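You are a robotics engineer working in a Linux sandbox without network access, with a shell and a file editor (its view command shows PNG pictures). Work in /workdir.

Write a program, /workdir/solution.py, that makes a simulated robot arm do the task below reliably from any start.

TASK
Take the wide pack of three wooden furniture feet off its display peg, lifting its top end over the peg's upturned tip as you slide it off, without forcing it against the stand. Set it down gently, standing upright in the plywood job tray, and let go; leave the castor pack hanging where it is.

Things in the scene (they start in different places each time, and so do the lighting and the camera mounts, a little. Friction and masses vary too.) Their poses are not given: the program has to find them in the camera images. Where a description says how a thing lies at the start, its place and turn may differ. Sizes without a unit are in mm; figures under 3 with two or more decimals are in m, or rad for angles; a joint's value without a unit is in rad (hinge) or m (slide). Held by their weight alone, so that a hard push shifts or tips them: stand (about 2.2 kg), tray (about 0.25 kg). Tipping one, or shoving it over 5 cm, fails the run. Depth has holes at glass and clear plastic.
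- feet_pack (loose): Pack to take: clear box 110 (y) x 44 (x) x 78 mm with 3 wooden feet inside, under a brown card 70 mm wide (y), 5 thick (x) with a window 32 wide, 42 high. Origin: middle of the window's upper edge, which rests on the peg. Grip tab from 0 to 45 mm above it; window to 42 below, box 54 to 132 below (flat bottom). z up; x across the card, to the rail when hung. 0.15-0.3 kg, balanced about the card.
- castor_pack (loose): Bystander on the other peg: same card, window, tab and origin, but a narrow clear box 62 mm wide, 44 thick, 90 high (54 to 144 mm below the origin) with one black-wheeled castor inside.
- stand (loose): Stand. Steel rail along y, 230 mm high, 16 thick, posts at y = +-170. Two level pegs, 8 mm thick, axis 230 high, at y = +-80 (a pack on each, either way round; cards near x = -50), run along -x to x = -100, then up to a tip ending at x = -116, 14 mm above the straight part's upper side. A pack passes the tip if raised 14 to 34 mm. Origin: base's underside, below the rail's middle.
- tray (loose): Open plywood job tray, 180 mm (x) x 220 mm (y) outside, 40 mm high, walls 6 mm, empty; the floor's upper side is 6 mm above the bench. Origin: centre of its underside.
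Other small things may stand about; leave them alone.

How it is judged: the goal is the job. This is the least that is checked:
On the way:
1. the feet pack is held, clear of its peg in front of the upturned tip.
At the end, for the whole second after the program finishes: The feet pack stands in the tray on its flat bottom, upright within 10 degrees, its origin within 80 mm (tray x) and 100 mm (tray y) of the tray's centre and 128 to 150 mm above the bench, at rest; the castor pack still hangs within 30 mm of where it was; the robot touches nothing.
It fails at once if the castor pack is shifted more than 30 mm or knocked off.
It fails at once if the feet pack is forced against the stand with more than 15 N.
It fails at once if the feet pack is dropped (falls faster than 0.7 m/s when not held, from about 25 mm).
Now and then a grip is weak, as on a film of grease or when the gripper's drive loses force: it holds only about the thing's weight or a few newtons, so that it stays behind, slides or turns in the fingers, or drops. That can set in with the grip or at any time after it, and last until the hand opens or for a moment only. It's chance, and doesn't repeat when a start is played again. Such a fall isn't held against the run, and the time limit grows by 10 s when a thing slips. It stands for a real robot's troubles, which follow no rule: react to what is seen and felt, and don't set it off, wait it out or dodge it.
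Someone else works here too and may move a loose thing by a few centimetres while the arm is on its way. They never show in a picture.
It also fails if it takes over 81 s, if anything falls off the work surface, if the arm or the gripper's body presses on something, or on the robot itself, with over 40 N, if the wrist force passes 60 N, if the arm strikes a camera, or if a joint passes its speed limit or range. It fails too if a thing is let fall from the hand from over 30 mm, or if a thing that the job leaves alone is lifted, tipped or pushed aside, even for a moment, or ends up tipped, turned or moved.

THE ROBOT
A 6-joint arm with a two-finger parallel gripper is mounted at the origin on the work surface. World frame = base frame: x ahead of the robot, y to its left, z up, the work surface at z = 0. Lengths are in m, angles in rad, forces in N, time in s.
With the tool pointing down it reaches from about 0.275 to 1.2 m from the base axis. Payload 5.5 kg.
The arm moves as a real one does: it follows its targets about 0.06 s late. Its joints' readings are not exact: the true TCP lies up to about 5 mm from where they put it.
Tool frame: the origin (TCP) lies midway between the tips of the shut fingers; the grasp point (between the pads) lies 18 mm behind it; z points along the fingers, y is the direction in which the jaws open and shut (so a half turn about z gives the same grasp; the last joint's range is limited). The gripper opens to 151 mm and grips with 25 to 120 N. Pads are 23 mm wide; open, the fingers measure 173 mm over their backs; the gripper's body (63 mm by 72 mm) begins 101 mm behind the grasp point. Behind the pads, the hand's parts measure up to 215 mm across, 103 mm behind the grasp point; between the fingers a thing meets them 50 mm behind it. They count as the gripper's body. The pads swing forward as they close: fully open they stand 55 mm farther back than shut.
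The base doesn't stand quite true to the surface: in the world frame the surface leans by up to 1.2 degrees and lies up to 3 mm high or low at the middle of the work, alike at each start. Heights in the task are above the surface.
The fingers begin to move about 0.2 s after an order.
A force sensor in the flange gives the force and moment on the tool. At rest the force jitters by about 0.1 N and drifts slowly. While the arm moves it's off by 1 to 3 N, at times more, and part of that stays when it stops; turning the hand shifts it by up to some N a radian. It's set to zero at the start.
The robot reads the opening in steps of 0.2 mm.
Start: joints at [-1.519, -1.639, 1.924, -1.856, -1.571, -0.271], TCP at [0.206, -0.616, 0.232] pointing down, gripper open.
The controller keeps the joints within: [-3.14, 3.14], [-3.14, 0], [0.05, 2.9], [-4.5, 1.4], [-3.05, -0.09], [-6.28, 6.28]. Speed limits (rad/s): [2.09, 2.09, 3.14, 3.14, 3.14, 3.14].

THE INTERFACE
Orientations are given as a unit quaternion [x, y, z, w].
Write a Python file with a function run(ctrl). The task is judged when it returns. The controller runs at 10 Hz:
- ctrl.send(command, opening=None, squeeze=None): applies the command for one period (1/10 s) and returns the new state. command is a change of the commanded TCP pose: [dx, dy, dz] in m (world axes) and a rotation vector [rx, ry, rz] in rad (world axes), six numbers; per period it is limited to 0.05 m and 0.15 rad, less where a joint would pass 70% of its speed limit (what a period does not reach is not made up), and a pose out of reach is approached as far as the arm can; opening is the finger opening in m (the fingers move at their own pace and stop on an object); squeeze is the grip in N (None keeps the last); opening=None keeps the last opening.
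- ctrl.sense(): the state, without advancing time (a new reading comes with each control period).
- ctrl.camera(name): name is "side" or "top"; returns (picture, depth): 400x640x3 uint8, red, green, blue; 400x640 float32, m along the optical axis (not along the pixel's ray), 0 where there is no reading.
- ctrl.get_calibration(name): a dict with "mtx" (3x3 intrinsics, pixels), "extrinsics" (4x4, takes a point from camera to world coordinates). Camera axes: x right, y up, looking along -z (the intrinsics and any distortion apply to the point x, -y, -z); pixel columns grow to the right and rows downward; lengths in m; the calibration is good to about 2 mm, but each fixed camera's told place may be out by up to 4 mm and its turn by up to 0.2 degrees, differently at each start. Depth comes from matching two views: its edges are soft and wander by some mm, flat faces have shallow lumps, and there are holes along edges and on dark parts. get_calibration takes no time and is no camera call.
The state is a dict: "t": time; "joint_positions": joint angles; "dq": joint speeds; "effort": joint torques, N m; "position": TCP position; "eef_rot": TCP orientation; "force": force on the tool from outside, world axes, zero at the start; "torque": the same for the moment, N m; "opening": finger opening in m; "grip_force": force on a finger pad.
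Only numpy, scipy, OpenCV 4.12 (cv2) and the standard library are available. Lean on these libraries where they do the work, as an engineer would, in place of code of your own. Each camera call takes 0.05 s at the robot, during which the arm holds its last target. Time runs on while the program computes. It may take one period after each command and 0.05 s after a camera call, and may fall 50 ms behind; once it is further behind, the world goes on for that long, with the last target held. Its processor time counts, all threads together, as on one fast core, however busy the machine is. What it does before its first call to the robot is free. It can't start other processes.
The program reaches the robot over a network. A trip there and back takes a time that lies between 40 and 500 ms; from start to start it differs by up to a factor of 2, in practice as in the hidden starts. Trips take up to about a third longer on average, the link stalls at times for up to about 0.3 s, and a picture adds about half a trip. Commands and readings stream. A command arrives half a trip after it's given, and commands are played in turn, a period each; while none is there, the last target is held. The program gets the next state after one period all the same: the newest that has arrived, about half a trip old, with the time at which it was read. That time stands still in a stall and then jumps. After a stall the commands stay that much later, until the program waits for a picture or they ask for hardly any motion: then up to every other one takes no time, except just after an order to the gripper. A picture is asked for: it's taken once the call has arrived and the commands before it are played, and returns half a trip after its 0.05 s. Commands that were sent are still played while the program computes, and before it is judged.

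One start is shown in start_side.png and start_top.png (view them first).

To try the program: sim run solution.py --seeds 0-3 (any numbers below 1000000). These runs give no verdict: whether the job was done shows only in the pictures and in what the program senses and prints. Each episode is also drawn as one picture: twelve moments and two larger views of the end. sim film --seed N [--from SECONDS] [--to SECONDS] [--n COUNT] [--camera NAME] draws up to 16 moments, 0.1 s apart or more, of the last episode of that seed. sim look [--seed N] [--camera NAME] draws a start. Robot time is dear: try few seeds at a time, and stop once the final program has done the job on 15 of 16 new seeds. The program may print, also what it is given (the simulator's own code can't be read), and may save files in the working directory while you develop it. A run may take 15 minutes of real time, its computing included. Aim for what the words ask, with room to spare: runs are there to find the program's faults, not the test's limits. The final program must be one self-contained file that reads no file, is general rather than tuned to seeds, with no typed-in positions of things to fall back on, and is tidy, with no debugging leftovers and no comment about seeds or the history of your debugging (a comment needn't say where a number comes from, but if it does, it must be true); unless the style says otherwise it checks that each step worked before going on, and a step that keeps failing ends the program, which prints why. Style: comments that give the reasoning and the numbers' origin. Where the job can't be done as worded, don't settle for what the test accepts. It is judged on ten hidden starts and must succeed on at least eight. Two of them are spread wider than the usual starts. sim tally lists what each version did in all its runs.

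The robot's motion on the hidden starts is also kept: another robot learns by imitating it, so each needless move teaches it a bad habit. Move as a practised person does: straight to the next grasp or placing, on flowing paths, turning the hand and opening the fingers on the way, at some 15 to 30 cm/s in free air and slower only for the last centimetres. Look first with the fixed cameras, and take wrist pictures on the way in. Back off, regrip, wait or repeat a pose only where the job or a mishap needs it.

View /workdir/start_side.png

View /workdir/start_top.png

```bash
cd /workdir; ls -la; sim --help; sim run --help; sim look --help; sim film --help; python3 -V; python3 -c "import matplotlib"; nproc
```

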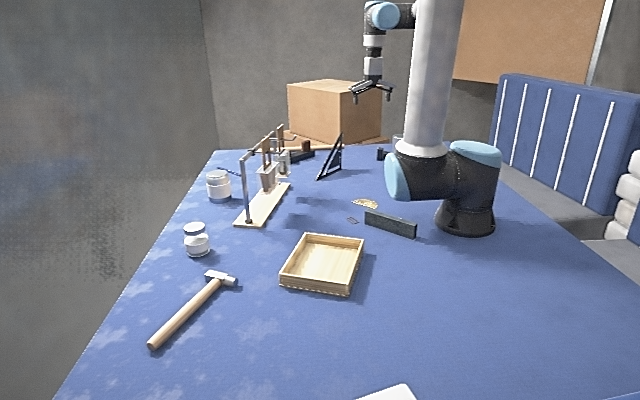

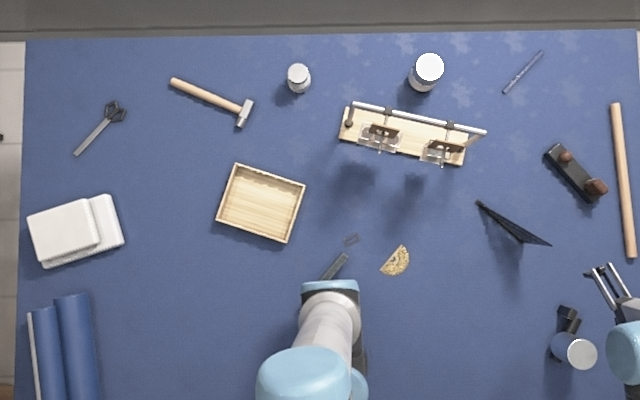

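```text
total 692
drwxr-xr-x  3 agent agent   4096 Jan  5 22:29 .
drwxr-xr-x 23 root  root    4096 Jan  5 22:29 ..
drwxr-xr-x  2 agent agent   4096 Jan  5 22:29 pics
-rw-r--r--  1 agent agent 368351 Jan  1  1970 start_side.png
-rw-r--r--  1 agent agent 325835 Jan  1  1970 start_top.png
usage: sim [-h] {run,look,film,tally} ...

positional arguments:
  {run,look,film,tally}

options:
  -h, --help            show this help message and exit
usage: sim run [-h] [--seeds SEEDS] [--film] program

positional arguments:
  program

options:
  -h, --help     show this help message and exit
  --seeds SEEDS
  --film
usage: sim look [-h] [--seed SEED] [--camera CAMERA]

options:
  -h, --help       show this help message and exit
  --seed SEED
  --camera CAMERA
usage: sim film [-h] [--seed SEED] [--from START] [--to STOP] [--n N]
                [--camera CAMERA]

options:
  -h, --help       show this help message and exit
  --seed SEED
  --from START
  --to STOP
  --n N
  --camera CAMERA
Python 3.13.15
4
Traceback (most recent call last):
  File "<string>", line 1, in <module>
    import matplotlib
ModuleNotFoundError: No module named 'matplotlib'
```

```bash
cd /workdir; mkdir -p data; cat > cap.py <<'E'
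import numpy as np, pickle, os, time
def run(ctrl):
    d={}
    s=ctrl.sense(); print(s)
    for k in range(3):
      for n in ("top","side"):
        d[n+str(k)]=ctrl.camera(n); d[n]=ctrl.get_calibration(n)
        print(ctrl.sense()['t'],end=' ')
    d['s']=s
    print(d['top'],d['side'])
    fn='data/cap_%d.pkl'%int(abs(d['top']['extrinsics'][0][3])*1e6)
    print(fn)
    pickle.dump(d,open(fn,'wb'))
E
sim run cap.py --seeds 0-5; ls data pics
```

```text
seed 0: ran (4.35 s)
  peaks (forces smoothed over 0.04 s; joint_speed as a share of its limit): {'wrist_N': 0.03, 'joint_speed': 0.0}
  printed:
    {'t': 0.0, 'joint_positions': array([-1.51900852, -1.63870454,  1.9242163 , -1.8562969 , -1.57080044,
           -0.27102206]), 'dq': array([ 1.74623919e-03, -8.76981401e-04, -3.35389158e-03, -1.07325240e-03,
           -2.50358385e-03,  2.88727009e-06]), 'effort': array([ 2.48514046e-01, -4.03288472e+01, -4.72195127e+01, -4.60546230e+00,
            7.89439983e-03,  2.24148933e-02]), 'position': array([ 0.20618447, -0.61643774,  0.23200246]), 'eef_rot': array([ 8.11551766e-01, -5.84280524e-01, -5.10372090e-06, -3.07670247e-06]), 'force': array([0., 0., 0.]), 'torque': array([-5.23877077e-05, -7.37111784e-04,  4.45886584e-04]), 'grip_force': 0.0, 'opening': 0.150815}
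    0.3583 0.8583 1.375 1.8833 2.3917 2.9 {'mtx': array([[457.72515639,   0.        , 317.98352197],
           [  0.        , 457.72515639, 196.13537027],
           [  0.        ,   0.        ,   1.        ]]), 'extrinsics': array([[ 0.01251734,  0.9979522 , -0.06272741,  0.41177683],
           [-0.99991466,  0.01225794, -0.00451859,  0.02734338],
           [-0.00374043,  0.06277862,  0.99802047,  1.38578723],
           [ 0.        ,  0.        ,  0.        ,  1.        ]])} {'mtx': array([[382.44558037,   0.        , 315.9396094 ],
           [  0.        , 382.44558037, 197.38213128],
           [  0.        ,   0.        ,   1.        ]]), 'extrinsics': array([[-0.99934479, -0.01235583,  0.03401959,  0.53316305],
           [ 0.03610628, -0.4056937 ,  0.91329566,  1.0868503 ],
           [ 0.00251701,  0.91392557,  0.40587401,  0.62244896],
           [ 0.        ,  0.        ,  0.        ,  1.        ]])}
    data/cap_411776.pkl
seed 1: ran (3.62 s)
  peaks (forces smoothed over 0.04 s; joint_speed as a share of its limit): {'wrist_N': 0.03, 'joint_speed': 0.0}
  printed:
    {'t': 0.0, 'joint_positions': array([-1.51899816, -1.63869505,  1.92420185, -1.85630721, -1.57079752,
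           -0.27099466]), 'dq': array([-3.88021473e-04,  6.27523514e-04, -2.89869057e-03,  8.27951752e-05,
            3.43539737e-03,  2.69583410e-03]), 'effort': array([  0.26063217, -40.40212538, -47.19185493,  -4.59716346,
             0.06964565,   0.05210098]), 'position': array([ 0.20619268, -0.61644823,  0.2320074 ]), 'eef_rot': array([ 8.11546788e-01, -5.84287439e-01,  8.11682467e-07,  1.96267380e-06]), 'force': array([0., 0., 0.]), 'torque': array([0.00854354, 0.00569537, 0.0032193 ]), 'grip_force': 0.0, 'opening': 0.150815}
    0.2833 0.6667 1.0583 1.4417 1.8167 2.2 {'mtx': array([[457.72515639,   0.        , 317.98352197],
           [  0.        , 457.72515639, 196.13537027],
           [  0.        ,   0.        ,   1.        ]]), 'extrinsics': array([[ 0.01441816,  0.99776371, -0.06526639,  0.41347617],
           [-0.99966856,  0.01577644,  0.02034404,  0.04731434],
           [ 0.02132821,  0.06495144,  0.99766047,  1.36930899],
           [ 0.        ,  0.        ,  0.        ,  1.        ]])} {'mtx': array([[382.44558037,   0.        , 315.9396094 ],
           [  0.        , 382.44558037, 197.38213128],
           [  0.        ,   0.        ,   1.        ]]), 'extrinsics': array([[-0.9977252 , -0.0219293 ,  0.0637459 ,  0.54954906],
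           [ 0.06722379, -0.39434219,  0.91650161,  1.08450661],
           [ 0.00503946,  0.91870199,  0.39491931,  0.61789102],
           [ 0.        ,  0.        ,  0.        ,  1.        ]])}
    data/cap_413476.pkl
seed 2: ran (3.38 s)
  peaks (forces smoothed over 0.04 s; joint_speed as a share of its limit): {'wrist_N': 0.03, 'joint_speed': 0.0}
  printed:
    {'t': 0.0, 'joint_positions': array([-1.51898422, -1.6386947 ,  1.92420851, -1.85629786, -1.57080879,
           -0.27098635]), 'dq': array([-0.0007729 , -0.00129942,  0.00169946,  0.00132479,  0.00193994,
           -0.0022665 ]), 'effort': array([ 2.48714795e-01, -4.04513838e+01, -4.72216965e+01, -4.60657632e+00,
            1.29650061e-02, -4.01911718e-02]), 'position': array([ 0.20619639, -0.61643814,  0.23200161]), 'eef_rot': array([ 8.11548433e-01, -5.84285153e-01, -8.70215585e-06, -8.95222986e-07]), 'force': array([0., 0., 0.]), 'torque': array([-0.00013115,  0.00124119,  0.00093597]), 'grip_force': 0.0, 'opening': 0.150815}
    0.2417 0.5917 0.9417 1.2917 1.6333 1.975 {'mtx': array([[457.72515639,   0.        , 317.98352197],
           [  0.        , 457.72515639, 196.13537027],
           [  0.        ,   0.        ,   1.        ]]), 'extrinsics': array([[ 2.43571530e-03,  9.98331249e-01, -5.76956148e-02,
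             4.09533601e-01],
           [-9.99505762e-01,  6.22176505e-04, -3.14300010e-02,
             1.96151964e-02],
           [-3.13416553e-02,  5.77436540e-02,  9.97839351e-01,
             1.36826868e+00],
           [ 0.00000000e+00,  0.00000000e+00,  0.00000000e+00,
             1.00000000e+00]])} {'mtx': array([[382.44558037,   0.        , 315.9396094 ],
           [  0.        , 382.44558037, 197.38213128],
           [  0.        ,   0.        ,   1.        ]]), 'extrinsics': array([[-0.99908272,  0.00978045,  0.04169006,  0.53405853],
           [ 0.03440948, -0.39614591,  0.91754259,  1.09416082],
           [ 0.02548933,  0.91813548,  0.39544599,  0.62581476],
           [ 0.        ,  0.        ,  0.        ,  1.        ]])}
    data/cap_409533.pkl
seed 3: ran (4.21 s)
  peaks (forces smoothed over 0.04 s; joint_speed as a share of its limit): {'wrist_N': 0.03, 'joint_speed': 0.0}
  printed:
    {'t': 0.0, 'joint_positions': array([-1.51899427, -1.63869656,  1.92419817, -1.85629904, -1.57078357,
           -0.27100012]), 'dq': array([-1.28116539e-03,  1.62551718e-03,  7.45841571e-05,  1.93915800e-03,
           -5.39860409e-04, -1.54172148e-03]), 'effort': array([ 2.01943775e-01, -4.05341429e+01, -4.72342859e+01, -4.54388269e+00,
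            3.93349235e-02, -7.95151618e-03]), 'position': array([ 0.20620059, -0.61644586,  0.23200983]), 'eef_rot': array([ 8.11549521e-01, -5.84283643e-01,  5.32006919e-06, -3.55814528e-06]), 'force': array([0., 0., 0.]), 'torque': array([-0.00672586,  0.00105345,  0.00512729]), 'grip_force': 0.0, 'opening': 0.150815}
    0.3417 0.8333 1.3167 1.8083 2.2917 2.7667 {'mtx': array([[457.72515639,   0.        , 317.98352197],
           [  0.        , 457.72515639, 196.13537027],
           [  0.        ,   0.        ,   1.        ]]), 'extrinsics': array([[ 0.01480933,  0.99957955, -0.02492798,  0.43894068],
           [-0.99984802,  0.01457474, -0.00956619,  0.015875  ],
           [-0.00919885,  0.02506586,  0.99964348,  1.40135208],
           [ 0.        ,  0.        ,  0.        ,  1.        ]])} {'mtx': array([[382.44558037,   0.        , 315.9396094 ],
           [  0.        , 382.44558037, 197.38213128],
           [  0.        ,   0.        ,   1.        ]]), 'extrinsics': array([[-0.99812193, -0.00629784,  0.06093398,  0.55055829],
           [ 0.05813878, -0.41077883,  0.90987946,  1.09546542],
           [ 0.01930012,  0.91171327,  0.41037351,  0.61418648],
           [ 0.        ,  0.        ,  0.        ,  1.        ]])}
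    data/cap_438940.pkl
seed 4: ran (3.55 s)
  peaks (forces smoothed over 0.04 s; joint_speed as a share of its limit): {'wrist_N': 0.03, 'joint_speed': 0.0}
  printed:
    {'t': 0.0, 'joint_positions': array([-1.51899572, -1.63869461,  1.92420559, -1.85629073, -1.57079535,
           -0.27100083]), 'dq': array([-0.00013441,  0.00081431, -0.00114103, -0.00116639, -0.00135465,
            0.00073704]), 'effort': array([ 2.38969252e-01, -4.04947419e+01, -4.72345362e+01, -4.58441581e+00,
           -3.70105897e-02, -3.05174328e-02]), 'position': array([ 0.2061946 , -0.61643903,  0.23200265]), 'eef_rot': array([ 8.11549302e-01, -5.84283947e-01, -4.80296314e-06, -6.76765936e-06]), 'force': array([0., 0., 0.]), 'torque': array([ 0.00119312, -0.00223152,  0.01044243]), 'grip_force': 0.0, 'opening': 0.150815}
    0.275 0.6417 1.0167 1.3917 1.7667 2.1417 {'mtx': array([[457.72515639,   0.        , 317.98352197],
           [  0.        , 457.72515639, 196.13537027],
           [  0.        ,   0.        ,   1.        ]]), 'extrinsics': array([[-0.02602271,  0.9977755 , -0.06137488,  0.42995465],
           [-0.99964958, -0.02627131, -0.00324684,  0.01835491],
           [-0.00485202,  0.06126888,  0.9981095 ,  1.39374796],
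           [ 0.        ,  0.        ,  0.        ,  1.        ]])} {'mtx': array([[382.44558037,   0.        , 315.9396094 ],
           [  0.        , 382.44558037, 197.38213128],
           [  0.        ,   0.        ,   1.        ]]), 'extrinsics': array([[-0.9997488 , -0.01417781,  0.01735848,  0.52616376],
           [ 0.02163436, -0.40813312,  0.91266605,  1.09668282],
           [-0.00585504,  0.91281233,  0.40833732,  0.6161665 ],
           [ 0.        ,  0.        ,  0.        ,  1.        ]])}
    data/cap_429954.pkl
seed 5: ran (3.63 s)
  peaks (forces smoothed over 0.04 s; joint_speed as a share of its limit): {'wrist_N': 0.03, 'joint_speed': 0.0}
  printed:
    {'t': 0.0, 'joint_positions': array([-1.51899349, -1.6387056 ,  1.9242029 , -1.85631484, -1.57079339,
           -0.27101384]), 'dq': array([ 1.04154370e-03,  3.34069643e-03, -1.76783691e-03, -2.54339912e-03,
            1.02104596e-03, -4.56387712e-05]), 'effort': array([ 2.44496745e-01, -4.05971611e+01, -4.72905080e+01, -4.55865951e+00,
           -5.20089183e-02,  2.60785808e-02]), 'position': array([ 0.20619731, -0.6164491 ,  0.23201422]), 'eef_rot': array([ 8.11553757e-01, -5.84277758e-01,  7.78076861e-06,  7.35512106e-06]), 'force': array([0., 0., 0.]), 'torque': array([-0.0100497 , -0.00353459, -0.00085738]), 'grip_force': 0.0, 'opening': 0.150815}
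    0.2667 0.6667 1.05 1.4417 1.825 2.2167 {'mtx': array([[457.72515639,   0.        , 317.98352197],
           [  0.        , 457.72515639, 196.13537027],
           [  0.        ,   0.        ,   1.        ]]), 'extrinsics': array([[-0.00553239,  0.99857435, -0.05309103,  0.4165342 ],
           [-0.99998147, -0.00538969,  0.00283051,  0.02692374],
           [ 0.00254033,  0.05310571,  0.99858567,  1.40097983],
           [ 0.        ,  0.        ,  0.        ,  1.        ]])} {'mtx': array([[382.44558037,   0.        , 315.9396094 ],
           [  0.        , 382.44558037, 197.38213128],
           [  0.        ,   0.        ,   1.        ]]), 'extrinsics': array([[-0.99771689, -0.03487378,  0.0578344 ,  0.54073503],
           [ 0.06704191, -0.40812674,  0.91046029,  1.0842054 ],
           [-0.00814743,  0.91225895,  0.40953295,  0.63513945],
           [ 0.        ,  0.        ,  0.        ,  1.        ]])}
    data/cap_416534.pkl
6 run
data:
cap_409533.pkl
cap_411776.pkl
cap_413476.pkl
cap_416534.pkl
cap_429954.pkl
cap_438940.pkl

pics:
```

```bash
cd /workdir; i=0; for f in 411776 413476 409533 438940 429954 416534; do mv data/cap_$f.pkl data/s$i.pkl; i=$((i+1)); done
cat > u.py <<'E'
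import numpy as np, pickle, cv2
def load(i): return pickle.load(open(f'data/s{i}.pkl','rb'))
def cloud(dep,cal):
    K=cal['mtx'];T=cal['extrinsics']
    v,u=np.mgrid[:dep.shape[0],:dep.shape[1]]
    p=np.stack([(u-K[0,2])/K[0,0]*dep,-(v-K[1,2])/K[1,1]*dep,-dep],-1)
    return p@T[:3,:3].T+T[:3,3]
def hm(dep,cal,mx=.3):
    P=cloud(dep,cal)
    im=cv2.applyColorMap(np.clip((P[...,2]+.02)/(mx+.02)*255,0,255).astype(np.uint8),cv2.COLORMAP_TURBO); im[dep==0]=0
    return im
E
python3 -c "
from u import *
rows=[]
for i in range(6):
    d=load(i); rows.append(np.hstack([d['top0'][0][...,::-1],hm(d['top0'][1],d['top']),d['side0'][0][...,::-1]]))
cv2.imwrite('a.png',np.vstack(rows[:3]));cv2.imwrite('b.png',np.vstack(rows[3:]))
"
```

View /workdir/a.png

View /workdir/b.png

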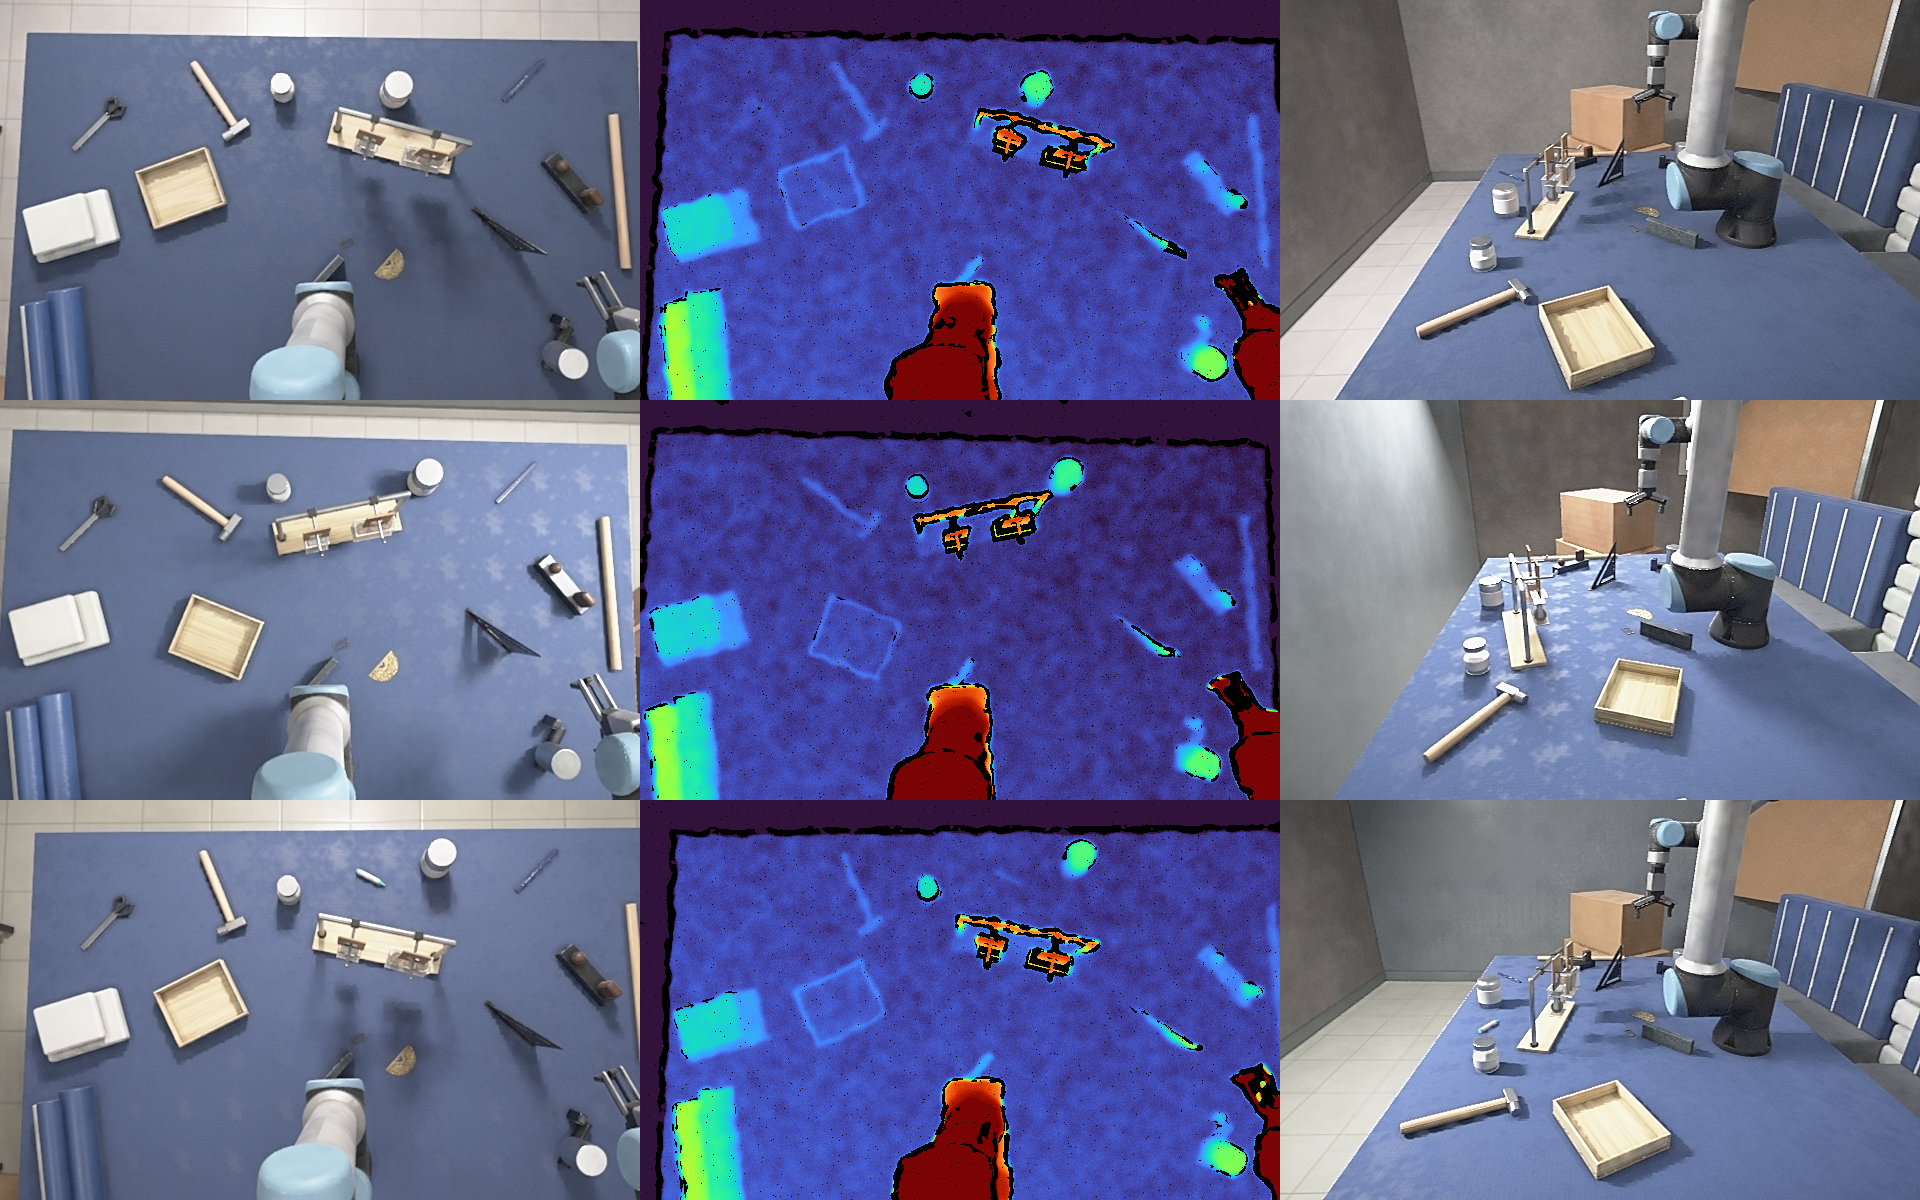

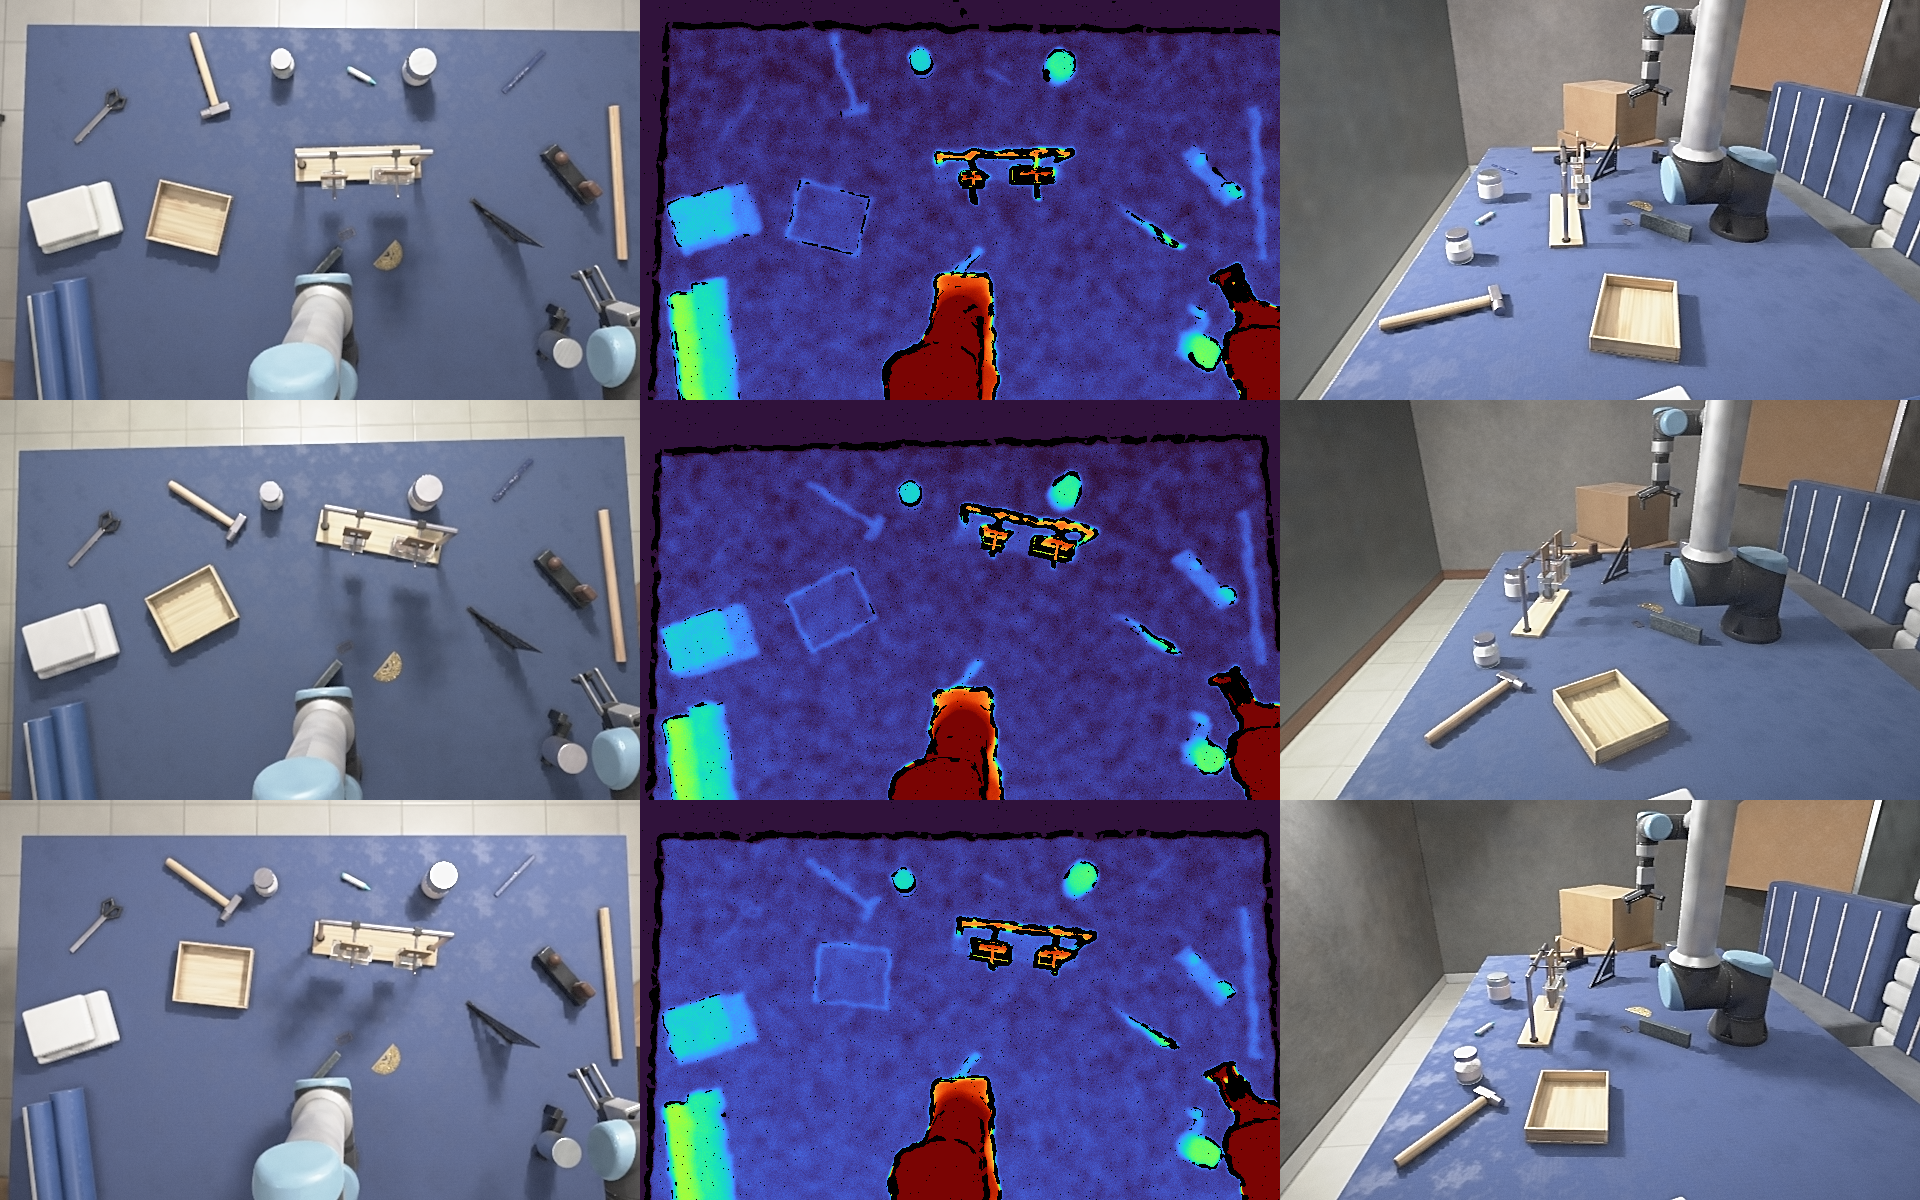

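```bash
cd /workdir; python3 -c "
from u import *
rows=[];rs=[]
for i,(u,v,us,vs) in {0:(400,140,270,185),1:(340,120,250,205),3:(365,170,295,190),5:(380,145,265,190)}.items():
    d=load(i); f=lambda a:cv2.resize(a[v-45:v+45,u-85:u+85],None,fx=5,fy=5,interpolation=cv2.INTER_CUBIC)
    rows.append(np.hstack([f(d['top0'][0][...,::-1]),f(hm(d['top0'][1],d['top']))]))
    f=lambda a:cv2.resize(a[vs-70:vs+70,us-45:us+45],None,fx=5,fy=5,interpolation=cv2.INTER_CUBIC)
    rs.append(np.vstack([f(d['side0'][0][...,::-1]),f(hm(d['side0'][1],d['side']))]))
    print(np.abs(d['top0'][1]-d['top1'][1])[200:250,380:420].mean(), np.abs(d['top0'][0]*1.-d['top1'][0]).mean())
cv2.imwrite('a.png',np.vstack(rows));cv2.imwrite('b.png',np.hstack(rs))
"
```

View /workdir/a.png

View /workdir/b.png

```text
0.01410607 1.6009466145833333
0.0118928 1.542984375
0.012550607 1.5662552083333334
0.015657308 1.5403098958333334
```

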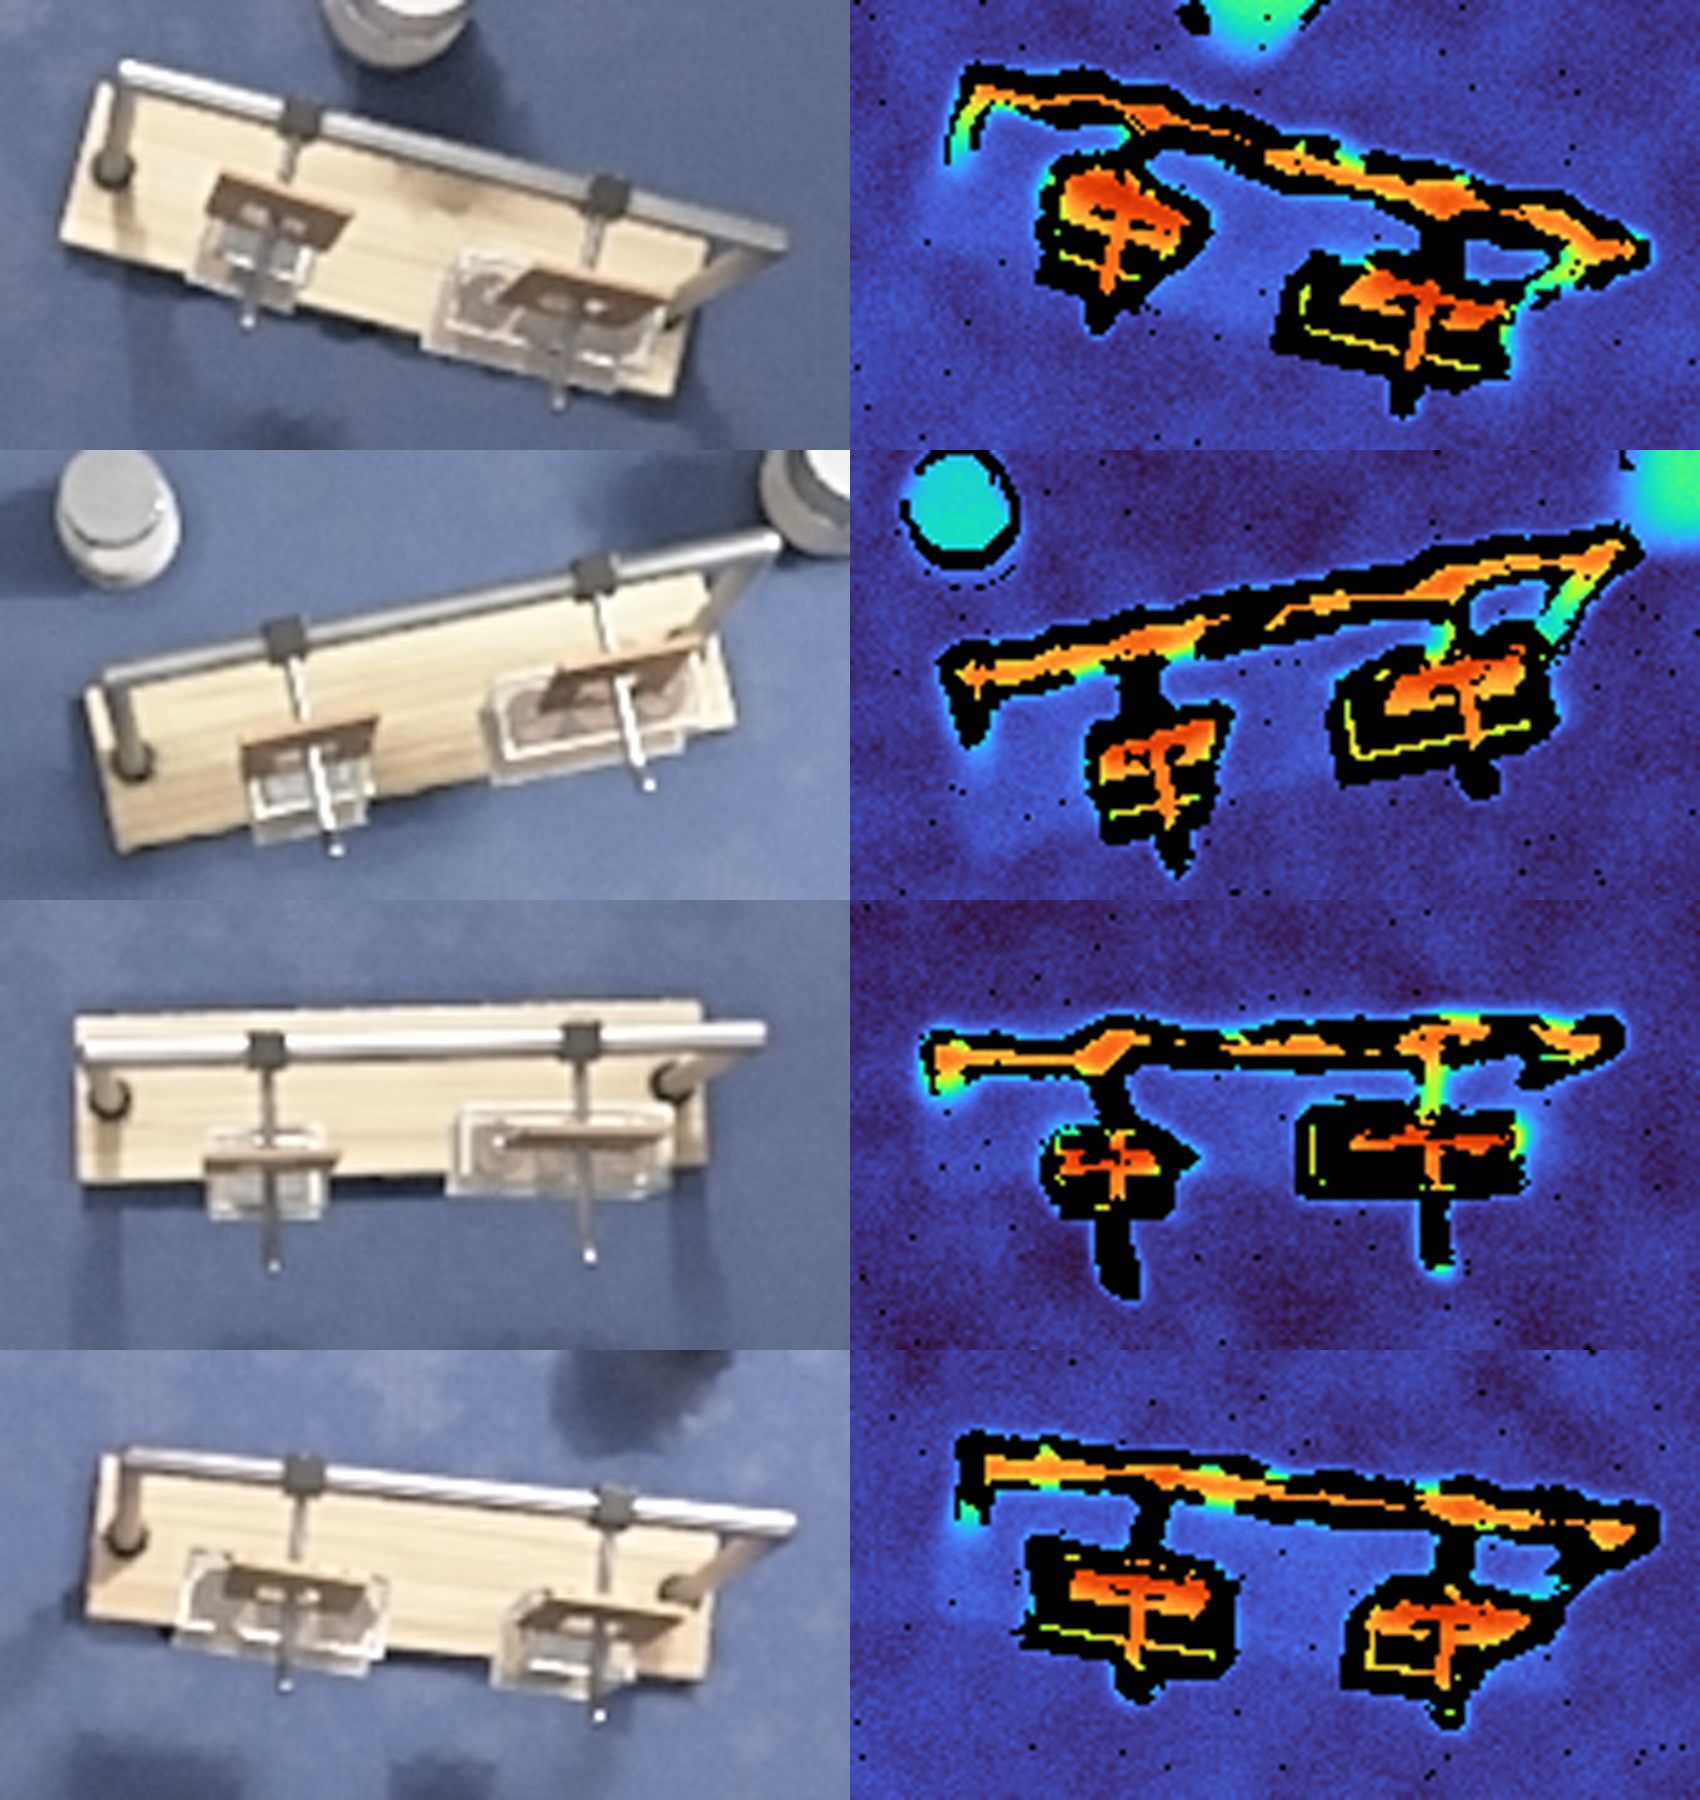

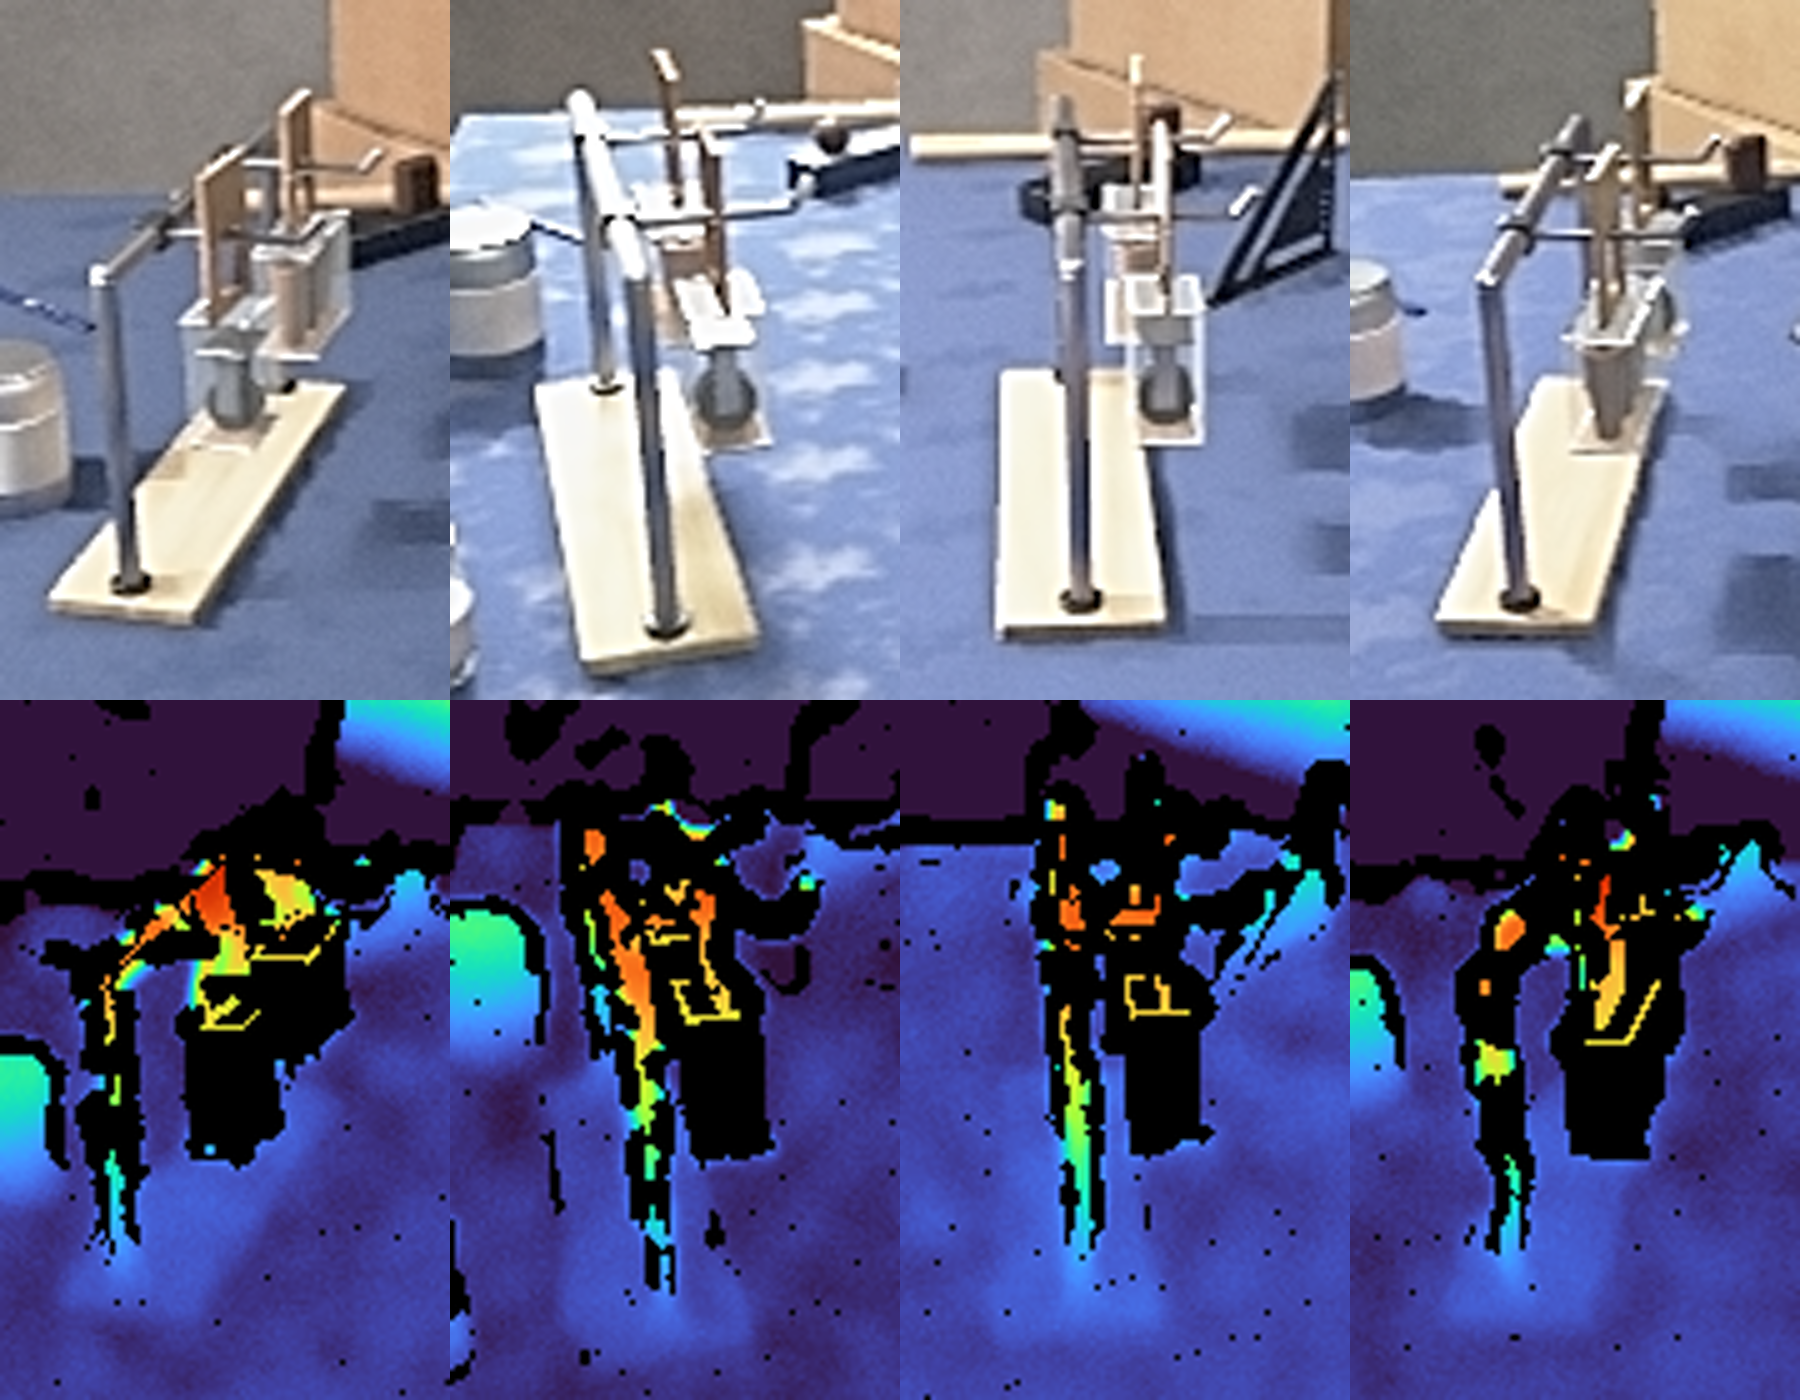

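```bash
cd /workdir; cat > t1.py <<'E'
from u import *
ims=[]
for i in range(6):
    d=load(i)
    for n in('top','side'):
      for k in range(2):
        dep=d[n+str(k)][1];P=cloud(dep,d[n])[dep>0]
        Q=P[(abs(P[:,2])<.04)&(P[:,0]>.2)&(P[:,0]<.9)&(abs(P[:,1])<.6)]
        A=np.c_[Q[:,:2]-[.55,0],np.ones(len(Q))];m=np.ones(len(Q),bool)
        for t in(.015,.01,.008,.008,.008):
            c=np.linalg.lstsq(A[m],Q[m,2],rcond=None)[0];r=Q[:,2]-A@c;m=abs(r)<t
        print(i,n,np.round(c*1000,1),round(r[abs(r)<.02].std()*1000,1))
    im=np.zeros((500,1000,3),np.uint8)
    dep=d['top0'][1];P=cloud(dep,d['top'])[dep>0];P=P[(P[:,2]>.16)&(P[:,2]<.3)&(P[:,0]>.45)];c=P.mean(0)
    for n in('top','side'):
      dep=d[n+'0'][1];P=cloud(dep,d[n])[dep>0];P=P[(P[:,2]>.16)&(P[:,2]<.3)&(P[:,0]>.45)]
      for p in P:
        col=cv2.applyColorMap(np.uint8([[(p[2]-.16)/.14*255]]),cv2.COLORMAP_TURBO)[0,0].tolist()
        cv2.circle(im,(int(500-(p[1]-c[1])*2000),int(250-(p[0]-c[0])*2000)),2 if n=='top' else 3,col if n=='top' else (255,255,255),-1 if n=='top' else 1)
    ims.append(im)
cv2.imwrite('a.png',np.vstack([np.hstack(ims[i:i+2]) for i in (0,2,4)]))
E
python3 t1.py
```

View /workdir/a.png

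```text
0 top [-8.8  3.6  0.9] 5.1
0 top [-9.8  3.1  0.7] 5.1
0 side [-11.1   4.5  -1.2] 4.6
0 side [-11.2   4.1  -1.1] 4.6
1 top [-8.5  6.5 -4. ] 5.0
1 top [-9.3  6.8 -4. ] 5.1
1 side [-10.2   1.6  -5.7] 4.6
1 side [-10.    1.8  -5.6] 4.5
2 top [-8.7  4.8  3.1] 5.0
2 top [-8.4  5.2  2.9] 5.0
2 side [-6.4  4.4  4.3] 4.5
2 side [-6.2  5.2  4.2] 4.7
3 top [-9.9 -0.1 -6.9] 5.1
3 top [-10.2   0.5  -6.8] 5.1
3 side [-8.8  0.6  3.8] 4.5
3 side [-8.6  0.4  3.8] 4.5
4 top [-8.3  4.9 -7. ] 5.2
4 top [-8.2  4.7 -6.9] 5.2
4 side [-10.4   3.3  -0.7] 4.5
4 side [-9.2  3.6 -0.7] 4.5
5 top [-8.4  3.7 -0.4] 5.2
5 top [-8.8  4.3 -0.4] 5.1
5 side [-5.3  3.4 -1.1] 4.6
5 side [-5.2  3.8 -1.3] 4.7
```

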